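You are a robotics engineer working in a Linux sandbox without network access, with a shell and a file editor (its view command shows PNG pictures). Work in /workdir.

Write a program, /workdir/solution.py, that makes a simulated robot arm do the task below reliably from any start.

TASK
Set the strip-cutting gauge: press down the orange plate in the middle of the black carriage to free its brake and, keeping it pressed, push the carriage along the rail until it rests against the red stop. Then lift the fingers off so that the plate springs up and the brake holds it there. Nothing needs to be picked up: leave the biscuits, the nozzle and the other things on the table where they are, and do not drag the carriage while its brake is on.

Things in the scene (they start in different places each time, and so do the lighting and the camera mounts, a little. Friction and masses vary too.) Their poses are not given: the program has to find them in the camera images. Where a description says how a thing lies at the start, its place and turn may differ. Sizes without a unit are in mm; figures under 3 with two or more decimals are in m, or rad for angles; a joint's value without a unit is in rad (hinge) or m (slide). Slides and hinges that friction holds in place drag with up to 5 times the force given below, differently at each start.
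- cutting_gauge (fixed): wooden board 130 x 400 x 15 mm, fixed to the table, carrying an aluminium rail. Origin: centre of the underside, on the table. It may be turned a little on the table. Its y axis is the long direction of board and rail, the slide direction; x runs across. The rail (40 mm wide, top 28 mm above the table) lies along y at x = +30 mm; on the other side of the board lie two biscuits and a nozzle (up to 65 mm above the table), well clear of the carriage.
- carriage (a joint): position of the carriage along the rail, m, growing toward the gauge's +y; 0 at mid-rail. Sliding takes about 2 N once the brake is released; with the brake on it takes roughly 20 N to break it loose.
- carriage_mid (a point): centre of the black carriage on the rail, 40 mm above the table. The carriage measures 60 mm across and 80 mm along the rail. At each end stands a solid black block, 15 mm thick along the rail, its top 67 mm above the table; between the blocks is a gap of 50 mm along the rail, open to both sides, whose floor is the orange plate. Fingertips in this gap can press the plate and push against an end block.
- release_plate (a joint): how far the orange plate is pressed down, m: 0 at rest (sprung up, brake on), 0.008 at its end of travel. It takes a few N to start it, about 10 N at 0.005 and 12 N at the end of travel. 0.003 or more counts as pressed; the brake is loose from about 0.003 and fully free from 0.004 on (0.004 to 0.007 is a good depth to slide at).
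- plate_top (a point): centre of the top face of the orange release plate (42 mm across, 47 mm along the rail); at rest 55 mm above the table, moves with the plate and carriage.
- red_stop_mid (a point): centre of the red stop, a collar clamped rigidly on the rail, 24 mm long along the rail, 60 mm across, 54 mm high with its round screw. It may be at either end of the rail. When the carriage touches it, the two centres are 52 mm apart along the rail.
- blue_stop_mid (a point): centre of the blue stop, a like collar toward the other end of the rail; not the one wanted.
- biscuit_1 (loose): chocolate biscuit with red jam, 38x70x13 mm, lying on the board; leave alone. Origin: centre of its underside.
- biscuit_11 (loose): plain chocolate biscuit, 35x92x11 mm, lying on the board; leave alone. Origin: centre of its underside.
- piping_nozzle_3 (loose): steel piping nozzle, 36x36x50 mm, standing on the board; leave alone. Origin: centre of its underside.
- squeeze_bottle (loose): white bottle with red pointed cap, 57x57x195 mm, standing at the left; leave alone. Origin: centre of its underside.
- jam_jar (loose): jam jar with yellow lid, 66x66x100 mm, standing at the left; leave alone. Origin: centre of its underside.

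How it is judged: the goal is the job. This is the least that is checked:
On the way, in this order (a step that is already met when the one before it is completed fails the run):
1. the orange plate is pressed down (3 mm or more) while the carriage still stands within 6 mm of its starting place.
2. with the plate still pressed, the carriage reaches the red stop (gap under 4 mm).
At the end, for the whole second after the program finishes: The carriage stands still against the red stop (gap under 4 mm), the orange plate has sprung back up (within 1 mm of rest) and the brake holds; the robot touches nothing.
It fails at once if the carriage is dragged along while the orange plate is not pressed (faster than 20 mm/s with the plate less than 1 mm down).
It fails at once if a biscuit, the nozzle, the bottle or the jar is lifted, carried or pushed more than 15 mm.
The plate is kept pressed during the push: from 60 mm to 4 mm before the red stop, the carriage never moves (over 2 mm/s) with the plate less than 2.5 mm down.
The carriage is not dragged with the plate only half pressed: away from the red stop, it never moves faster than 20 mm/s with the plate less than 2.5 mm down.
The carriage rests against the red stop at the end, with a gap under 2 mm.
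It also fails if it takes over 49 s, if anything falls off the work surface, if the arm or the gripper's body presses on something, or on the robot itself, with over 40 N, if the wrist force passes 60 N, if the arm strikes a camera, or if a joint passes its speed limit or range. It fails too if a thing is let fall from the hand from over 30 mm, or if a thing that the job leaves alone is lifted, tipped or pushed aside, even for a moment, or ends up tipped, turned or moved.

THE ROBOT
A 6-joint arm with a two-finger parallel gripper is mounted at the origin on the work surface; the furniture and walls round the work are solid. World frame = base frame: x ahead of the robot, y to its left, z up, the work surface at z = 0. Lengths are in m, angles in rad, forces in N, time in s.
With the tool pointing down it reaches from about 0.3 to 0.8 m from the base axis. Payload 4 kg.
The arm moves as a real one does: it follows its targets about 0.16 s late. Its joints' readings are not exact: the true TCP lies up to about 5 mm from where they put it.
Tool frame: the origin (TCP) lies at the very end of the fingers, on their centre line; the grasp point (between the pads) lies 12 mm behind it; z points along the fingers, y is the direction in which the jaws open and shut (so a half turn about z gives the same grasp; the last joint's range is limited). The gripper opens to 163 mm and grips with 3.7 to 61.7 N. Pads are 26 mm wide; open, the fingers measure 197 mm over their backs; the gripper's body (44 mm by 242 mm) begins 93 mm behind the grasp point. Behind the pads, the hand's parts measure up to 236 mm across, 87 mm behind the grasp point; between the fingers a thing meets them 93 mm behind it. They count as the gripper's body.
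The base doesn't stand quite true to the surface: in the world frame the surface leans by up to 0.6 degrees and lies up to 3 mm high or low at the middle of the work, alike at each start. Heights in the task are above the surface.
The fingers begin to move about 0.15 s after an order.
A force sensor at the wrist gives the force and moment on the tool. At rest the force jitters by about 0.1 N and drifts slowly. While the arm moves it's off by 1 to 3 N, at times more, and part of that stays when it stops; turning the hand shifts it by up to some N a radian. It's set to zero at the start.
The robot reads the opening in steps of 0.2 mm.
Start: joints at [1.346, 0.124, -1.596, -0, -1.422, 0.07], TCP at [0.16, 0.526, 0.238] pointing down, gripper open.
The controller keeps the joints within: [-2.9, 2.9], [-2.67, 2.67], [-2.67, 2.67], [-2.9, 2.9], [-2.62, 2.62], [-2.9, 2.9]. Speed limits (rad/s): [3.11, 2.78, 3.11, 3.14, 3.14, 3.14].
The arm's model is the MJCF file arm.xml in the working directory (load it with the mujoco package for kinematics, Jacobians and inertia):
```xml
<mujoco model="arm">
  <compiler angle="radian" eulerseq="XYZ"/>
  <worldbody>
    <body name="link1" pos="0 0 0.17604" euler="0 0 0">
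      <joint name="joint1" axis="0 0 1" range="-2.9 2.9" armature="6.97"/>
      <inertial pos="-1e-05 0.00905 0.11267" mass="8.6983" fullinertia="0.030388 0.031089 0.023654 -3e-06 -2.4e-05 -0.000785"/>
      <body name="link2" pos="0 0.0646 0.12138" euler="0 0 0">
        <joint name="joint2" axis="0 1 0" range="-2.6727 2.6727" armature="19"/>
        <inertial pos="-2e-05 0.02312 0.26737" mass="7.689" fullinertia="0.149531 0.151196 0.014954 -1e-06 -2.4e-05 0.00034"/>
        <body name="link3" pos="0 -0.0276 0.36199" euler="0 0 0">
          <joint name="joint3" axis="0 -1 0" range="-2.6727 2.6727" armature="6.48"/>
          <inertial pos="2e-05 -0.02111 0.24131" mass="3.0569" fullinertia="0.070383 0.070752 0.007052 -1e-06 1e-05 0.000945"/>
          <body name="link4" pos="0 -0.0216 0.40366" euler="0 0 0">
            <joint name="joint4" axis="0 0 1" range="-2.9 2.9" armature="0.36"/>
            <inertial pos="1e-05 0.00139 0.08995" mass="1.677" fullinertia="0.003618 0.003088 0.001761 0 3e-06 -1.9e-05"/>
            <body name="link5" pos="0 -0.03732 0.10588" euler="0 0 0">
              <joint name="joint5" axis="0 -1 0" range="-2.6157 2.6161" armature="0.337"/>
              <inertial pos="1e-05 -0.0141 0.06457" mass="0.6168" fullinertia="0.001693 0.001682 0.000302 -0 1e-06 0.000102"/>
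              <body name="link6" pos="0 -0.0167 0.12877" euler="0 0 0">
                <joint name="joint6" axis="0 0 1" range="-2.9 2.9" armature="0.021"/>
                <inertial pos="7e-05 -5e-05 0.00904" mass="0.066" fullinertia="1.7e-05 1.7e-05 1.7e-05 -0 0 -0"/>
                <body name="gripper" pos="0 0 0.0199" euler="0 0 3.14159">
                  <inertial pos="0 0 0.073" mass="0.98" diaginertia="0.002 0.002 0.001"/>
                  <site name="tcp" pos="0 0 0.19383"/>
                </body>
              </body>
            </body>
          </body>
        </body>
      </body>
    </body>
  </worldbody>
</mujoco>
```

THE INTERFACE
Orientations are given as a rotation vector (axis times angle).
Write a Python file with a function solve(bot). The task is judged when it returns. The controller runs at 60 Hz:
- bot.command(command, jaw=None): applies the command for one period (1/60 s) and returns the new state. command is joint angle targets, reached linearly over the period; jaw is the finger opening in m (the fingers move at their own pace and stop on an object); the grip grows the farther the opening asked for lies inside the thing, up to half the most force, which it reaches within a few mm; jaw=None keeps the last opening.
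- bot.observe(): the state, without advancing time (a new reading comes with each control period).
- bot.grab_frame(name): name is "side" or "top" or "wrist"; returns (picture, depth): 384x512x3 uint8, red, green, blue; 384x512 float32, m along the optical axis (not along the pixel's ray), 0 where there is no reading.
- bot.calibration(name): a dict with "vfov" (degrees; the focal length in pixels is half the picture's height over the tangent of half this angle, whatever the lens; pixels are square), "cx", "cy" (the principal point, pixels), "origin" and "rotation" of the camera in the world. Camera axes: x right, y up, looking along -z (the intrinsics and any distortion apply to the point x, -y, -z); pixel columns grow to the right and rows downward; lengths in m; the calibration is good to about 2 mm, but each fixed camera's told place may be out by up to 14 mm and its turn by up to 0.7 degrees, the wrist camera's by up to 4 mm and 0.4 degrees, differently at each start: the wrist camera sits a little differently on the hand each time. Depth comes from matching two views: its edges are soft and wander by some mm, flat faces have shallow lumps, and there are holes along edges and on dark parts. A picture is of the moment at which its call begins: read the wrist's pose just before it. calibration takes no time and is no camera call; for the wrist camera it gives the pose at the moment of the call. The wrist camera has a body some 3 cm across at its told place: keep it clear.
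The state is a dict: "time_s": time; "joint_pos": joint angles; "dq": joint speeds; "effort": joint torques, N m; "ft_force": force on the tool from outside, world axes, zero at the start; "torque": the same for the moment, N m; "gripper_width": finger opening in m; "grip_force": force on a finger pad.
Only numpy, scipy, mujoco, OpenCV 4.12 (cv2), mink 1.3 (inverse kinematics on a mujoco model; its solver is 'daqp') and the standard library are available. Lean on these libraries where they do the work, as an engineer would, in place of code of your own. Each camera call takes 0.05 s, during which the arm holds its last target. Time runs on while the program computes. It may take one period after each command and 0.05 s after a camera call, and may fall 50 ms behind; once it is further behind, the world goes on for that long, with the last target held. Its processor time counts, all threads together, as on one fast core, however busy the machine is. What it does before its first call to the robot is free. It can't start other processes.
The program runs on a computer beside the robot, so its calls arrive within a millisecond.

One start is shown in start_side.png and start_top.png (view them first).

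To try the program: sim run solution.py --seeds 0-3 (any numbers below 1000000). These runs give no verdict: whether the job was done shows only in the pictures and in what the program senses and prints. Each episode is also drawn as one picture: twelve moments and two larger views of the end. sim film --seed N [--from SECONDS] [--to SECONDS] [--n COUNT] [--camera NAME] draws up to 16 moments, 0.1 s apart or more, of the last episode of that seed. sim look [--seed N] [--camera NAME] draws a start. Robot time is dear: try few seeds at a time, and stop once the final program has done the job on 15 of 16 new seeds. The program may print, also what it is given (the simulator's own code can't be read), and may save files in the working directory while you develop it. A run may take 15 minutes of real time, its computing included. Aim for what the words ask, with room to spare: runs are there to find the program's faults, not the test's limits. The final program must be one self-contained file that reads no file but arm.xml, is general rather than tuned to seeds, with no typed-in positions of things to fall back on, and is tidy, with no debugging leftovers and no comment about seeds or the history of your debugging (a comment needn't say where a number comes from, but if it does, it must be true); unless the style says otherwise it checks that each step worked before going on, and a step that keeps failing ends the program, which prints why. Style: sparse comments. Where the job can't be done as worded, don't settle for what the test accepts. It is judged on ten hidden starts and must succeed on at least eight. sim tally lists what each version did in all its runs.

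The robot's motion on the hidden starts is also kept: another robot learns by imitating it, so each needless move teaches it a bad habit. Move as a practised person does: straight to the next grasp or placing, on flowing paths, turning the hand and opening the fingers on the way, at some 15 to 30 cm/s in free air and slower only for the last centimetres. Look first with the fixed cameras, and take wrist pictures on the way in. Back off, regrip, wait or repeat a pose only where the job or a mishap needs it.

View /workdir/start_side.png

View /workdir/start_top.png

```bash
cd /workdir; ls -la; sim --help; cat arm.xml | head -5; nproc; python -V
```

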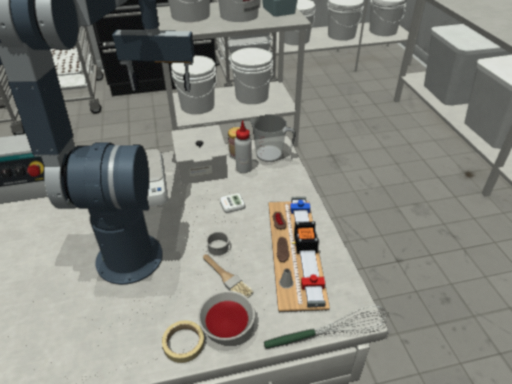

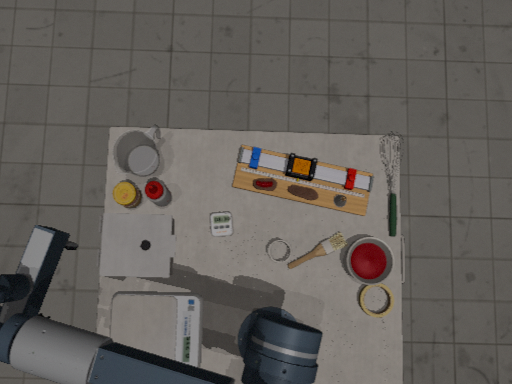

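```text
total 520
drwxr-xr-x  3 agent agent   4096 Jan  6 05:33 .
drwxr-xr-x 23 root  root    4096 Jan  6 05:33 ..
-rw-r--r--  1 agent agent   2092 Jan  1  1970 arm.xml
drwxr-xr-x  2 agent agent   4096 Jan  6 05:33 pics
-rw-r--r--  1 agent agent 252811 Jan  1  1970 start_side.png
-rw-r--r--  1 agent agent 261190 Jan  1  1970 start_top.png
usage: sim [-h] {run,look,film,tally} ...

positional arguments:
  {run,look,film,tally}

options:
  -h, --help            show this help message and exit
<mujoco model="arm">
  <compiler angle="radian" eulerseq="XYZ"/>
  <worldbody>
    <body name="link1" pos="0 0 0.17604" euler="0 0 0">
      <joint name="joint1" axis="0 0 1" range="-2.9 2.9" armature="6.97"/>
4
Python 3.13.15
```

```bash
cd /workdir; for c in run look film tally; do sim $c --help; done; for s in 1 2 3 4 5 6; do sim look --seed $s --camera top; done; ls pics
```

```text
usage: sim run [-h] [--seeds SEEDS] [--film] program

positional arguments:
  program

options:
  -h, --help     show this help message and exit
  --seeds SEEDS
  --film
usage: sim look [-h] [--seed SEED] [--camera CAMERA]

options:
  -h, --help       show this help message and exit
  --seed SEED
  --camera CAMERA
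usage: sim film [-h] [--seed SEED] [--from START] [--to STOP] [--n N]
                [--camera CAMERA]

options:
  -h, --help       show this help message and exit
  --seed SEED
  --from START
  --to STOP
  --n N
  --camera CAMERA
usage: sim tally [-h] [program]

positional arguments:
  program

options:
  -h, --help  show this help message and exit
picture: /workdir/pics/look_1.png
picture: /workdir/pics/look_2.png
picture: /workdir/pics/look_3.png
picture: /workdir/pics/look_4.png
picture: /workdir/pics/look_5.png
picture: /workdir/pics/look_6.png
look_1.png
look_2.png
look_3.png
look_4.png
look_5.png
look_6.png
```

```bash
cd /workdir; python -c "
import cv2,numpy as np
im=[cv2.imread(f'pics/look_{i}.png') for i in range(1,7)]
print(im[0].shape)
cv2.imwrite('pics/m.png',np.vstack([np.hstack(im[:3]),np.hstack(im[3:])]))"
```

View /workdir/pics/m.png

```text
(384, 512, 3)
```

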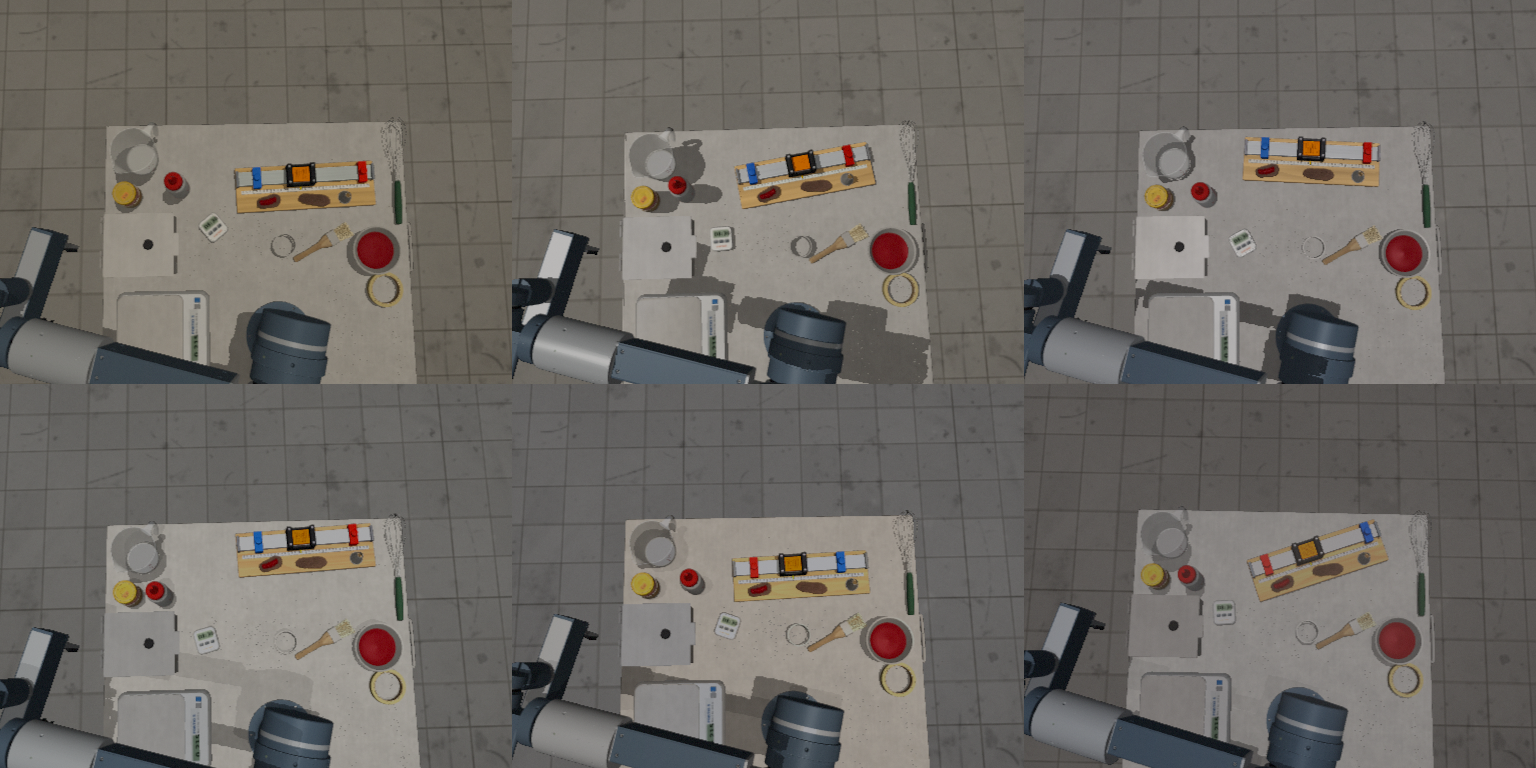

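```bash
cd /workdir; mkdir -p data; cat > probe0.py <<'E'
import pickle, time, numpy as np
def solve(bot):
    d={'state':bot.observe()}
    for n in ('top','side','wrist'):
        c=bot.calibration(n); d[n]=(*bot.grab_frame(n),c); print(n,c)
    print(d['state'])
    pickle.dump(d,open(f'data/p0_{time.time_ns()}.pkl','wb'))
E
sim run probe0.py --seeds 5-6; ls data pics
```

```text
seed 5: ran (1.45 s)
  peaks (forces smoothed over 0.04 s; joint_speed as a share of its limit): {'wrist_N': 0.04, 'joint_speed': 0.0}
  printed:
    top {'vfov': 44.195797998846956, 'cx': 245.06473088820812, 'cy': 196.644040254624, 'origin': array([0.1896851 , 0.09219991, 1.37937177]), 'rotation': array([ 0.12822157, -0.12188303, -1.59270225])}
    side {'vfov': 47.40710792462307, 'cx': 256.23539880341815, 'cy': 192.78075871971103, 'origin': array([ 0.18052523, -0.88410338,  0.9271471 ]), 'rotation': array([ 0.86676103, -0.0809077 , -0.20908918])}
    wrist {'vfov': 71.6634504414502, 'cx': 256.65947994617613, 'cy': 187.75044771834203, 'origin': array([0.19909531, 0.6000634 , 0.41126453]), 'rotation': array([-0.28046927,  0.041773  , -0.29322474])}
    {'time_s': 0.0, 'joint_pos': array([ 1.34629953e+00,  1.24352234e-01, -1.59704351e+00,  4.60399104e-05,
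           -1.42179557e+00,  7.02982732e-02]), 'dq': array([ 0.00031553,  0.0011609 , -0.00054287, -0.00146261,  0.00053419,
           -0.00026932]), 'effort': array([ 8.86053192e-02, -2.91660206e+01,  2.33950575e+01, -8.40383337e-01,
           -6.48054017e-02,  8.65043307e-03]), 'ft_force': array([0., 0., 0.]), 'torque': array([-0.01292605, -0.00454623, -0.00110277]), 'grip_force': 0.0, 'gripper_width': 0.163404}
seed 6: ran (1.45 s)
  peaks (forces smoothed over 0.04 s; joint_speed as a share of its limit): {'wrist_N': 0.04, 'joint_speed': 0.0}
  printed:
    top {'vfov': 44.195797998846956, 'cx': 245.06473088820812, 'cy': 196.644040254624, 'origin': array([0.19391253, 0.07542683, 1.38588375]), 'rotation': array([ 0.11861086, -0.10885099, -1.54130624])}
    side {'vfov': 47.40710792462307, 'cx': 256.23539880341815, 'cy': 192.78075871971103, 'origin': array([ 0.15569328, -0.87495153,  0.94319208]), 'rotation': array([ 0.85343838, -0.11276372, -0.21896029])}
    wrist {'vfov': 71.6634504414502, 'cx': 256.65947994617613, 'cy': 187.75044771834203, 'origin': array([0.19909866, 0.60006161, 0.41126679]), 'rotation': array([-0.28046927,  0.041773  , -0.29322474])}
    {'time_s': 0.0, 'joint_pos': array([ 1.34629751e+00,  1.24352019e-01, -1.59704355e+00,  4.74743903e-05,
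           -1.42179795e+00,  7.03015208e-02]), 'dq': array([-5.55607318e-04,  9.53701133e-04,  5.89568123e-05, -1.06881898e-03,
           -1.39885557e-04,  8.26439324e-05]), 'effort': array([ 8.09861558e-02, -2.91339125e+01,  2.34167179e+01, -8.31530849e-01,
           -2.54010981e-02,  8.30834912e-03]), 'ft_force': array([0., 0., 0.]), 'torque': array([ 0.00159878, -0.00865032,  0.00596471]), 'grip_force': 0.0, 'gripper_width': 0.163404}
2 run
data:
p0_1799213674719657582.pkl
p0_1799213674749044543.pkl

pics:
look_1.png
look_2.png
look_3.png
look_4.png
look_5.png
look_6.png
m.png
```

```bash
cd /workdir; cat > an0.py <<'E'
import pickle,glob,numpy as np,cv2,mujoco
from scipy.spatial.transform import Rotation as R
np.set_printoptions(precision=4,suppress=True)
m=mujoco.MjModel.from_xml_path('arm.xml');dd=mujoco.MjData(m)
rows=[]
for f in sorted(glob.glob('data/p0*')):
    d=pickle.load(open(f,'rb'))
    dd.qpos[:]=d['state']['joint_pos'];mujoco.mj_kinematics(m,dd)
    p=dd.site_xpos[0];Rt=dd.site_xmat[0].reshape(3,3);print(p,Rt)
    c=d['wrist'][2];print(Rt.T@(c['origin']-p));print(Rt.T@R.from_rotvec(c['rotation']).as_matrix())
    im,dep,c=d['top']
    f=192/np.tan(np.radians(c['vfov']/2));v,u=np.mgrid[:384,:512]
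    P=np.stack([(u-c['cx'])/f*dep,-(v-c['cy'])/f*dep,-dep],-1)@R.from_rotvec(c['rotation']).as_matrix().T+c['origin']
    z=cv2.applyColorMap(np.clip((P[...,2]+.02)/.12*255,0,255).astype('u1'),cv2.COLORMAP_JET);z[dep==0]=0
    cr=lambda a:cv2.resize(a[120:240,205:400],None,fx=4,fy=4,interpolation=cv2.INTER_NEAREST)
    rows.append(np.hstack([cr(im[...,::-1]),cr(z)]))
cv2.imwrite('pics/m.png',np.vstack(rows))
cv2.imwrite('pics/w.png',np.hstack([d['wrist'][0][...,::-1],d['side'][0][...,::-1]]))
E
python an0.py
```

View /workdir/pics/m.png

View /workdir/pics/w.png

```text
[0.1597 0.5258 0.2377] [[ 0.2905  0.9569 -0.0004]
 [ 0.9569 -0.2905 -0.0015]
 [-0.0016  0.0001 -1.    ]]
[ 0.0823  0.0162 -0.1737]
[[-0.0004  0.9608  0.2773]
 [ 1.      0.0004  0.0002]
 [ 0.0001  0.2773 -0.9608]]
[0.1597 0.5258 0.2377] [[ 0.2906  0.9569 -0.0004]
 [ 0.9569 -0.2906 -0.0016]
 [-0.0016  0.0001 -1.    ]]
[ 0.0823  0.0162 -0.1737]
[[-0.0004  0.9608  0.2773]
 [ 1.      0.0003  0.0002]
 [ 0.0001  0.2773 -0.9608]]
```

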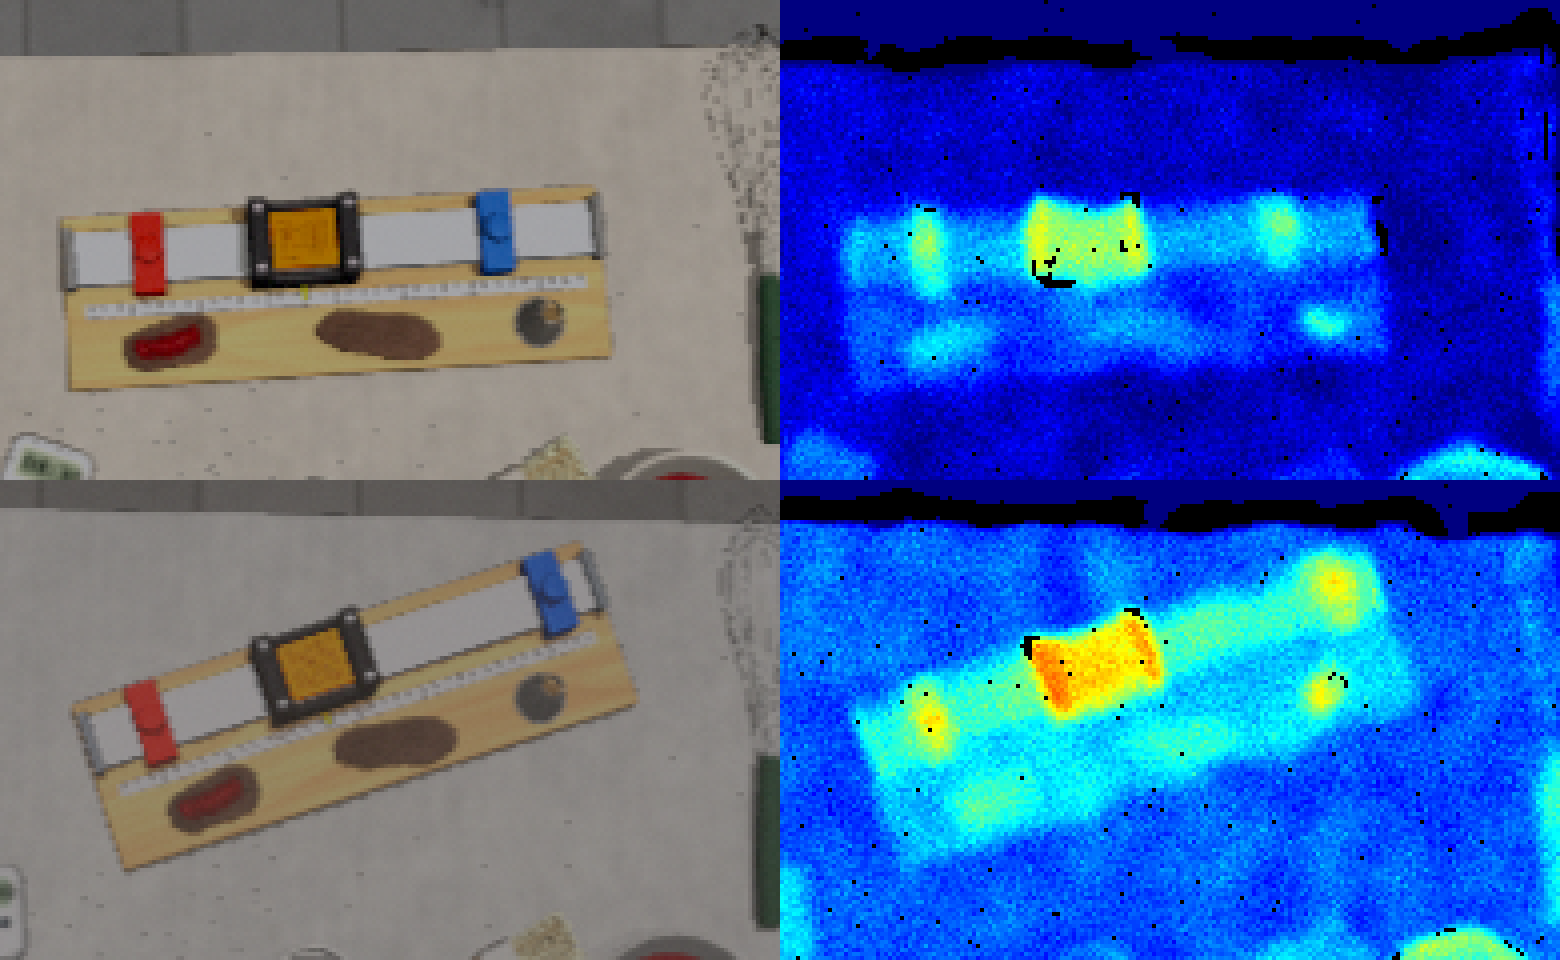

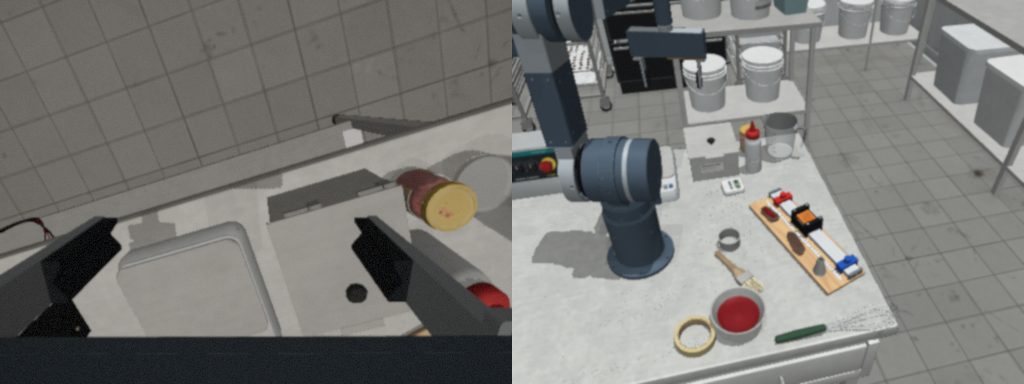

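```bash
cd /workdir; cat > an1.py <<'E'
import pickle,glob,numpy as np,cv2
ims=[cv2.imread(f'pics/look_{i}.png') for i in range(1,7)]+[cv2.imread('start_top.png')]
for im in ims:
    h=cv2.cvtColor(im,cv2.COLOR_BGR2HSV)
    print('--')
    for nm,m in dict(o=(h[...,0]>=9)&(h[...,0]<=24)&(h[...,1]>170),r=((h[...,0]<8)|(h[...,0]>172))&(h[...,1]>130),b=(abs(h[...,0]-108.)<12)&(h[...,1]>130)).items():
        n,l,st,c=cv2.connectedComponentsWithStats((m&(h[...,2]>60)).astype('u1'))
        for i in range(1,n):
            if st[i,4]>25: print(nm,st[i,4],c[i].round(),np.percentile(h[l==i],[10,50,90],axis=0).T.round().tolist())
    m=(h[...,0]>=9)&(h[...,0]<=24)&(h[...,1]>80);m[:,:230]=0;m[215:]=0
    print('wood',np.percentile(h[m],[10,50,80],axis=0).T.tolist())
E
python an1.py
cat > probe1.py <<'E'
import pickle, time, numpy as np, mujoco, mink, cv2
from scipy.spatial.transform import Rotation as R
def solve(bot):
    m=mujoco.MjModel.from_xml_path('arm.xml'); cfg=mink.Configuration(m)
    task=mink.FrameTask('tcp','site',1.0,0.3)
    s=bot.observe(); cfg.update(s['joint_pos'])
    T=cfg.get_transform_frame_to_world('tcp','site'); p0=T.translation().copy(); R0=T.rotation().as_matrix()
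    c=bot.calibration('top'); im,dep=bot.grab_frame('top'); D={'top':(im,dep,c),'w':[],'log':[]}
    h=cv2.cvtColor(im,cv2.COLOR_RGB2HSV)
    n,l,st,ce=cv2.connectedComponentsWithStats(((h[...,0]>=9)&(h[...,0]<=21)&(h[...,1]>185)&(h[...,2]>60)).astype('u1'))
    u,v=ce[1+np.argmax(st[1:,4])]; f=192/np.tan(np.radians(c['vfov']/2))
    r=R.from_rotvec(c['rotation']).apply([(u-c['cx'])/f,-(v-c['cy'])/f,-1]); g=c['origin']+r*(0.055-c['origin'][2])/r[2]; print(g)
    P=[p0,np.r_[(p0[:2]+g[:2])/2,.27],np.r_[g[:2],.27],np.r_[g[:2],.22],np.r_[g[:2],.10]]
    y0=np.arctan2(R0[1,0],R0[0,0]); N=230
    for i in range(N+40):
        t=min(1,i/N); t=t*t*(3-2*t)
        p=sum(k*t**j*(1-t)**(4-j)*P[j] for j,k in enumerate([1,4,6,4,1])); y=y0+(np.pi/2-y0)*min(1,t*1.5)
        Rm=np.array([[np.cos(y),np.sin(y),0],[np.sin(y),-np.cos(y),0],[0,0,-1]])
        task.set_target(mink.SE3.from_rotation_and_translation(mink.SO3.from_matrix(Rm),p))
        for _ in range(2): cfg.integrate_inplace(mink.solve_ik(cfg,[task],1.0,'daqp',damping=1e-6),1.0)
        s=bot.command(cfg.q.copy(),jaw=0.0 if i>130 else None); D['log'].append((p,cfg.q.copy(),s))
        if i in (90,110,130,150,170,190,215,268):
            c=bot.calibration('wrist'); D['w'].append((*bot.grab_frame('wrist'),c,s))
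    c=bot.calibration('side'); D['side']=(*bot.grab_frame('side'),c)
    pickle.dump(D,open(f'data/p1_{time.time_ns()}.pkl','wb'))
E
sim run probe1.py --seeds 1; ls pics
```

```text
--
o 263 [301. 174.] [[15.0, 16.0, 16.0], [255.0, 255.0, 255.0], [131.0, 172.0, 181.0]]
o 325 [125. 193.] [[18.0, 22.0, 22.0], [175.0, 184.0, 199.0], [131.0, 154.0, 160.0]]
r 189 [362. 171.] [[1.0, 2.0, 3.0], [203.0, 252.0, 255.0], [95.0, 164.0, 166.0]]
r 263 [173. 181.] [[0.0, 1.0, 3.0], [200.0, 229.0, 247.0], [84.0, 122.0, 133.0]]
r 112 [268. 201.] [[0.0, 6.0, 179.0], [158.0, 239.0, 255.0], [74.0, 87.0, 98.0]]
r 1064 [375. 250.] [[0.0, 178.0, 179.0], [204.0, 221.0, 238.0], [100.0, 106.0, 111.0]]
b 167 [256. 178.] [[106.0, 106.0, 108.0], [174.0, 211.0, 224.0], [111.0, 148.0, 150.0]]
wood [[12.0, 18.0, 19.0], [113.0, 135.0, 138.0], [78.0, 160.0, 167.0]]
--
o 246 [288. 162.] [[14.0, 15.0, 16.0], [255.0, 255.0, 255.0], [114.0, 189.0, 191.0]]
o 70 [137. 200.] [[19.0, 22.0, 23.0], [173.0, 188.0, 207.0], [76.0, 134.0, 172.0]]
o 144 [130. 196.] [[21.0, 23.0, 23.0], [172.0, 177.0, 181.0], [171.0, 176.0, 181.0]]
r 183 [336. 155.] [[0.0, 1.0, 3.0], [192.0, 253.0, 255.0], [106.0, 151.0, 154.0]]
r 255 [165. 185.] [[0.0, 1.0, 178.0], [185.0, 225.0, 243.0], [68.0, 115.0, 145.0]]
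r 104 [255. 194.] [[0.0, 6.0, 179.0], [157.0, 232.0, 255.0], [75.0, 88.0, 105.0]]
r 1035 [377. 250.] [[1.0, 178.0, 179.0], [205.0, 227.0, 243.0], [102.0, 109.0, 115.0]]
b 155 [240. 173.] [[108.0, 108.0, 109.0], [177.0, 205.0, 218.0], [108.0, 151.0, 155.0]]
wood [[12.0, 18.0, 18.0], [108.0, 125.0, 129.0], [81.0, 166.0, 176.0]]
--
o 253 [287. 148.] [[15.0, 16.0, 16.0], [255.0, 255.0, 255.0], [140.0, 181.0, 192.0]]
o 58 [138. 200.] [[21.0, 22.0, 23.0], [173.0, 186.0, 207.0], [101.0, 148.0, 164.0]]
o 31 [128. 195.] [[22.0, 22.0, 23.0], [171.0, 174.0, 177.0], [159.0, 168.0, 171.0]]
r 177 [343. 152.] [[1.0, 2.0, 3.0], [190.0, 234.0, 249.0], [103.0, 157.0, 161.0]]
r 108 [242. 170.] [[0.0, 92.0, 179.0], [150.0, 222.0, 252.0], [77.0, 88.0, 105.0]]
r 251 [176. 191.] [[0.0, 1.0, 179.0], [199.0, 221.0, 233.0], [88.0, 123.0, 132.0]]
r 1037 [380. 253.] [[177.0, 178.0, 179.0], [175.0, 210.0, 230.0], [102.0, 108.0, 124.0]]
b 154 [240. 148.] [[107.0, 107.0, 108.0], [181.0, 199.0, 211.0], [98.0, 147.0, 152.0]]
wood [[11.0, 17.0, 18.0], [101.0, 113.0, 116.0], [80.0, 165.0, 172.0]]
--
o 255 [300. 152.] [[16.0, 18.0, 19.0], [255.0, 255.0, 255.0], [126.0, 161.0, 170.0]]
r 181 [353. 150.] [[1.0, 2.0, 3.0], [194.0, 245.0, 255.0], [109.0, 168.0, 171.0]]
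r 110 [270. 180.] [[0.0, 4.0, 179.0], [146.0, 232.0, 255.0], [83.0, 96.0, 112.0]]
r 266 [154. 206.] [[0.0, 1.0, 178.0], [206.0, 228.0, 246.0], [82.0, 133.0, 146.0]]
r 1075 [377. 263.] [[177.0, 178.0, 179.0], [199.0, 224.0, 244.0], [112.0, 119.0, 129.0]]
b 159 [258. 158.] [[106.0, 106.0, 107.0], [195.0, 216.0, 228.0], [122.0, 165.0, 169.0]]
wood [[12.0, 18.0, 20.0], [103.0, 114.0, 121.0], [88.20000000000005, 167.0, 168.0]]
--
o 249 [281. 179.] [[17.0, 19.0, 20.0], [251.0, 255.0, 255.0], [126.0, 159.0, 166.0]]
o 26 [139. 196.] [[22.0, 23.0, 24.0], [176.0, 186.0, 204.0], [122.0, 152.0, 162.0]]
o 28 [134. 209.] [[18.0, 23.0, 24.0], [174.0, 199.0, 220.0], [83.0, 113.0, 158.0]]
r 160 [242. 183.] [[1.0, 2.0, 3.0], [178.0, 224.0, 244.0], [138.0, 166.0, 168.0]]
r 250 [177. 193.] [[0.0, 1.0, 3.0], [202.0, 234.0, 249.0], [83.0, 131.0, 144.0]]
r 109 [247. 206.] [[0.0, 5.0, 179.0], [155.0, 229.0, 255.0], [82.0, 93.0, 112.0]]
r 1028 [376. 256.] [[124.0, 178.0, 179.0], [187.0, 218.0, 242.0], [111.0, 120.0, 133.0]]
b 164 [328. 178.] [[107.0, 107.0, 109.0], [182.0, 207.0, 225.0], [105.0, 161.0, 165.0]]
wood [[11.0, 20.0, 22.0], [102.0, 112.0, 121.0], [87.0, 164.0, 165.0]]
--
o 238 [283. 166.] [[17.0, 18.0, 20.0], [187.0, 199.0, 205.0], [124.0, 146.0, 150.0]]
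r 159 [242. 180.] [[1.0, 2.0, 2.0], [151.0, 178.0, 182.0], [118.0, 151.0, 152.0]]
r 243 [162. 190.] [[0.0, 1.0, 2.0], [143.0, 176.0, 187.0], [75.0, 117.0, 126.0]]
r 73 [258. 199.] [[0.0, 1.0, 3.0], [137.0, 152.0, 160.0], [85.0, 94.0, 103.0]]
r 1005 [373. 256.] [[0.0, 1.0, 179.0], [152.0, 160.0, 168.0], [100.0, 106.0, 116.0]]
b 146 [342. 148.] [[110.0, 110.0, 112.0], [150.0, 170.0, 176.0], [108.0, 143.0, 146.0]]
wood [[12.0, 18.0, 20.0], [87.0, 100.0, 107.0], [86.0, 148.0, 149.0]]
--
o 254 [301. 166.] [[16.0, 17.0, 18.0], [255.0, 255.0, 255.0], [116.0, 152.0, 161.0]]
o 265 [125. 193.] [[21.0, 22.0, 22.0], [173.0, 181.0, 199.0], [120.0, 153.0, 158.0]]
r 175 [350. 179.] [[0.0, 2.0, 3.0], [201.0, 244.0, 255.0], [83.0, 148.0, 154.0]]
r 261 [154. 190.] [[0.0, 1.0, 178.0], [209.0, 233.0, 250.0], [78.0, 111.0, 128.0]]
r 109 [264. 184.] [[0.0, 4.0, 179.0], [158.0, 232.0, 255.0], [68.0, 80.0, 96.0]]
r 1022 [368. 261.] [[1.0, 178.0, 179.0], [188.0, 224.0, 247.0], [94.0, 101.0, 116.0]]
b 159 [255. 157.] [[107.0, 107.0, 109.0], [186.0, 222.0, 235.0], [114.0, 150.0, 154.0]]
wood [[12.0, 16.0, 17.0], [111.0, 129.0, 133.0], [76.0, 146.0, 153.0]]
seed 1: ran (6.3 s)
  peaks (forces smoothed over 0.04 s; joint_speed as a share of its limit): {'wrist_N': 1.32, 'joint_speed': 0.35}
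  printed:
    [ 0.43437257 -0.05165672  0.055     ]
seed 1 drawn, picture: /workdir/pics/film_3_1.png
1 run
film_3_1.png
look_1.png
look_2.png
look_3.png
look_4.png
look_5.png
look_6.png
m.png
w.png
```

```bash
cd /workdir; cat > an2.py <<'E'
import pickle,glob,numpy as np,cv2,mujoco
from scipy.spatial.transform import Rotation as R
np.set_printoptions(precision=4,suppress=True,linewidth=150)
m=mujoco.MjModel.from_xml_path('arm.xml');dd=mujoco.MjData(m)
def fk(q):
    dd.qpos[:]=q;mujoco.mj_kinematics(m,dd);return dd.site_xpos[0].copy()
D=pickle.load(open(sorted(glob.glob('data/p1*'))[-1],'rb'))
for p,q,s in D['log'][::8]: print(round(s['time_s'],3),p,fk(s['joint_pos']),s['ft_force'].round(1),round(s['gripper_width'],3))
ims=[];zs=[]
for im,dep,c,s in D['w']:
    f=192/np.tan(np.radians(c['vfov']/2));v,u=np.mgrid[:384,:512]
    P=np.stack([(u-c['cx'])/f*dep,-(v-c['cy'])/f*dep,-dep],-1)@R.from_rotvec(c['rotation']).as_matrix().T+c['origin']
    z=cv2.applyColorMap(np.clip((P[...,2]+.02)/.12*255,0,255).astype('u1'),cv2.COLORMAP_JET);z[dep==0]=0
    ims.append(im[...,::-1]);zs.append(z)
    h=cv2.cvtColor(im,cv2.COLOR_RGB2HSV)
    n,l,st,ce=cv2.connectedComponentsWithStats(((h[...,0]>=9)&(h[...,0]<=21)&(h[...,1]>200)&(h[...,2]>60)).astype('u1'))
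    k=(l==1+np.argmax(st[1:,4]))&(dep>0)
    print(fk(s['joint_pos']),k.sum(),P[k].mean(0),np.median(P[k][:,2]),np.ptp(P[k],axis=0))
cv2.imwrite('pics/m.png',np.vstack([np.hstack(ims[:3]),np.hstack(ims[3:6]),np.hstack(ims[6:]+[D['side'][0][...,::-1]])]))
cv2.imwrite('pics/w.png',np.vstack([np.hstack(zs[2:5]),np.hstack(zs[5:])]))
E
python an2.py
```

View /workdir/pics/m.png

View /workdir/pics/w.png

View /workdir/pics/film_3_1.png

```text
0.067 [0.1597 0.5258 0.2377] [0.1597 0.5258 0.2377] [ 0.  0. -0.] 0.163
0.2 [0.1616 0.5217 0.2381] [0.1597 0.5257 0.2377] [ 0.   0.1 -0. ] 0.163
0.333 [0.1673 0.5098 0.2394] [0.1606 0.5222 0.2374] [-0.4  0.4  0.2] 0.163
0.467 [0.1763 0.4907 0.2414] [0.1661 0.5107 0.2385] [-0.2  0.9  0.2] 0.163
0.6 [0.1885 0.4651 0.2439] [0.1755 0.4927 0.2412] [-0.1  0.7 -0.1] 0.163
0.733 [0.2035 0.4337 0.2468] [0.1876 0.4687 0.244 ] [-0.4  1.  -1.5] 0.163
0.867 [0.2207 0.3974 0.2497] [0.2022 0.4381 0.2469] [-0.3  0.7 -0.7] 0.163
1.0 [0.2398 0.3573 0.2524] [0.2192 0.4026 0.2499] [-0.1 -0.   0.9] 0.163
1.133 [0.2602 0.3144 0.2547] [0.2382 0.3631 0.2528] [-1.   0.6 -0.5] 0.163
1.267 [0.2814 0.27   0.2564] [0.2585 0.3207 0.2552] [0.4 0.9 0.3] 0.163
1.4 [0.3026 0.2253 0.2571] [0.2796 0.2767 0.2571] [ 0.8  0.6 -0.4] 0.163
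1.533 [0.3233 0.1818 0.2567] [0.3009 0.2324 0.258 ] [-0.4  0.7  0.3] 0.163
1.717 [0.343  0.1404 0.255 ] [0.326  0.1788 0.2575] [-0.6 -0.1 -0.3] 0.163
1.85 [0.3611 0.1023 0.2518] [0.3412 0.1453 0.2564] [0.6 1.  1.9] 0.163
2.033 [0.3773 0.0682 0.2471] [0.3627 0.0945 0.2504] [ 0.7 -0.8 -0.3] 0.163
2.167 [0.3914 0.0387 0.2407] [0.3741 0.0692 0.2462] [ 0.6  1.1 -0.6] 0.163
2.3 [0.4031 0.014  0.2326] [0.3872 0.0426 0.241 ] [1.1 0.5 0.3] 0.163
2.483 [ 0.4126 -0.0059  0.223 ] [0.4011 0.012  0.2306] [ 0.6  0.2 -0.5] 0.163
2.617 [ 0.4199 -0.0213  0.212 ] [ 0.409  -0.0038  0.2234] [0.7 0.5 1.2] 0.154
2.8 [ 0.4253 -0.0326  0.1997] [ 0.4185 -0.0239  0.2087] [ 0.3 -0.5  0.4] 0.119
2.933 [ 0.4291 -0.0405  0.1866] [ 0.4234 -0.032   0.1997] [-0.3  0.3  0.6] 0.093
3.067 [ 0.4315 -0.0456  0.1729] [ 0.43   -0.0391  0.1903] [-0.   0.1  0.3] 0.067
3.25 [ 0.433  -0.0487  0.159 ] [ 0.432  -0.0457  0.1719] [ 0.4  0.7 -0.9] 0.031
3.383 [ 0.4338 -0.0504  0.1455] [ 0.4334 -0.0482  0.1608] [ 0.2 -0.4 -0. ] 0.006
3.567 [ 0.4342 -0.0512  0.1328] [ 0.4338 -0.0504  0.1425] [-0.2  0.  -1.2] 0.001
3.7 [ 0.4343 -0.0515  0.1215] [ 0.434  -0.0511  0.1329] [ 0.1  0.  -0.5] 0.001
3.833 [ 0.4344 -0.0516  0.1121] [ 0.4347 -0.0514  0.1233] [ 0.2  0.3 -0.3] 0.001
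4.017 [ 0.4344 -0.0517  0.1051] [ 0.4341 -0.0516  0.1101] [-0.   0.4 -0.6] 0.001
4.15 [ 0.4344 -0.0517  0.101 ] [ 0.4341 -0.0516  0.1051] [0.3 0.1 0.1] 0.001
4.283 [ 0.4344 -0.0517  0.1   ] [ 0.4346 -0.0516  0.1019] [ 0.2  0.4 -0.2] 0.001
4.417 [ 0.4344 -0.0517  0.1   ] [ 0.4343 -0.0516  0.1003] [ 0.1  0.2 -0.1] 0.001
4.55 [ 0.4344 -0.0517  0.1   ] [ 0.4345 -0.0516  0.1002] [ 0.1  0.2 -0.1] 0.001
4.683 [ 0.4344 -0.0517  0.1   ] [ 0.4345 -0.0516  0.1002] [ 0.1  0.4 -0.2] 0.001
4.817 [ 0.4344 -0.0517  0.1   ] [ 0.4345 -0.0516  0.1002] [ 0.1  0.4 -0.2] 0.001
Traceback (most recent call last):
  File "/workdir/an2.py", line 17, in <module>
    k=(l==1+np.argmax(st[1:,4]))&(dep>0)
            ~~~~~~~~~^^^^^^^^^^
ValueError: attempt to get argmax of an empty sequence
```

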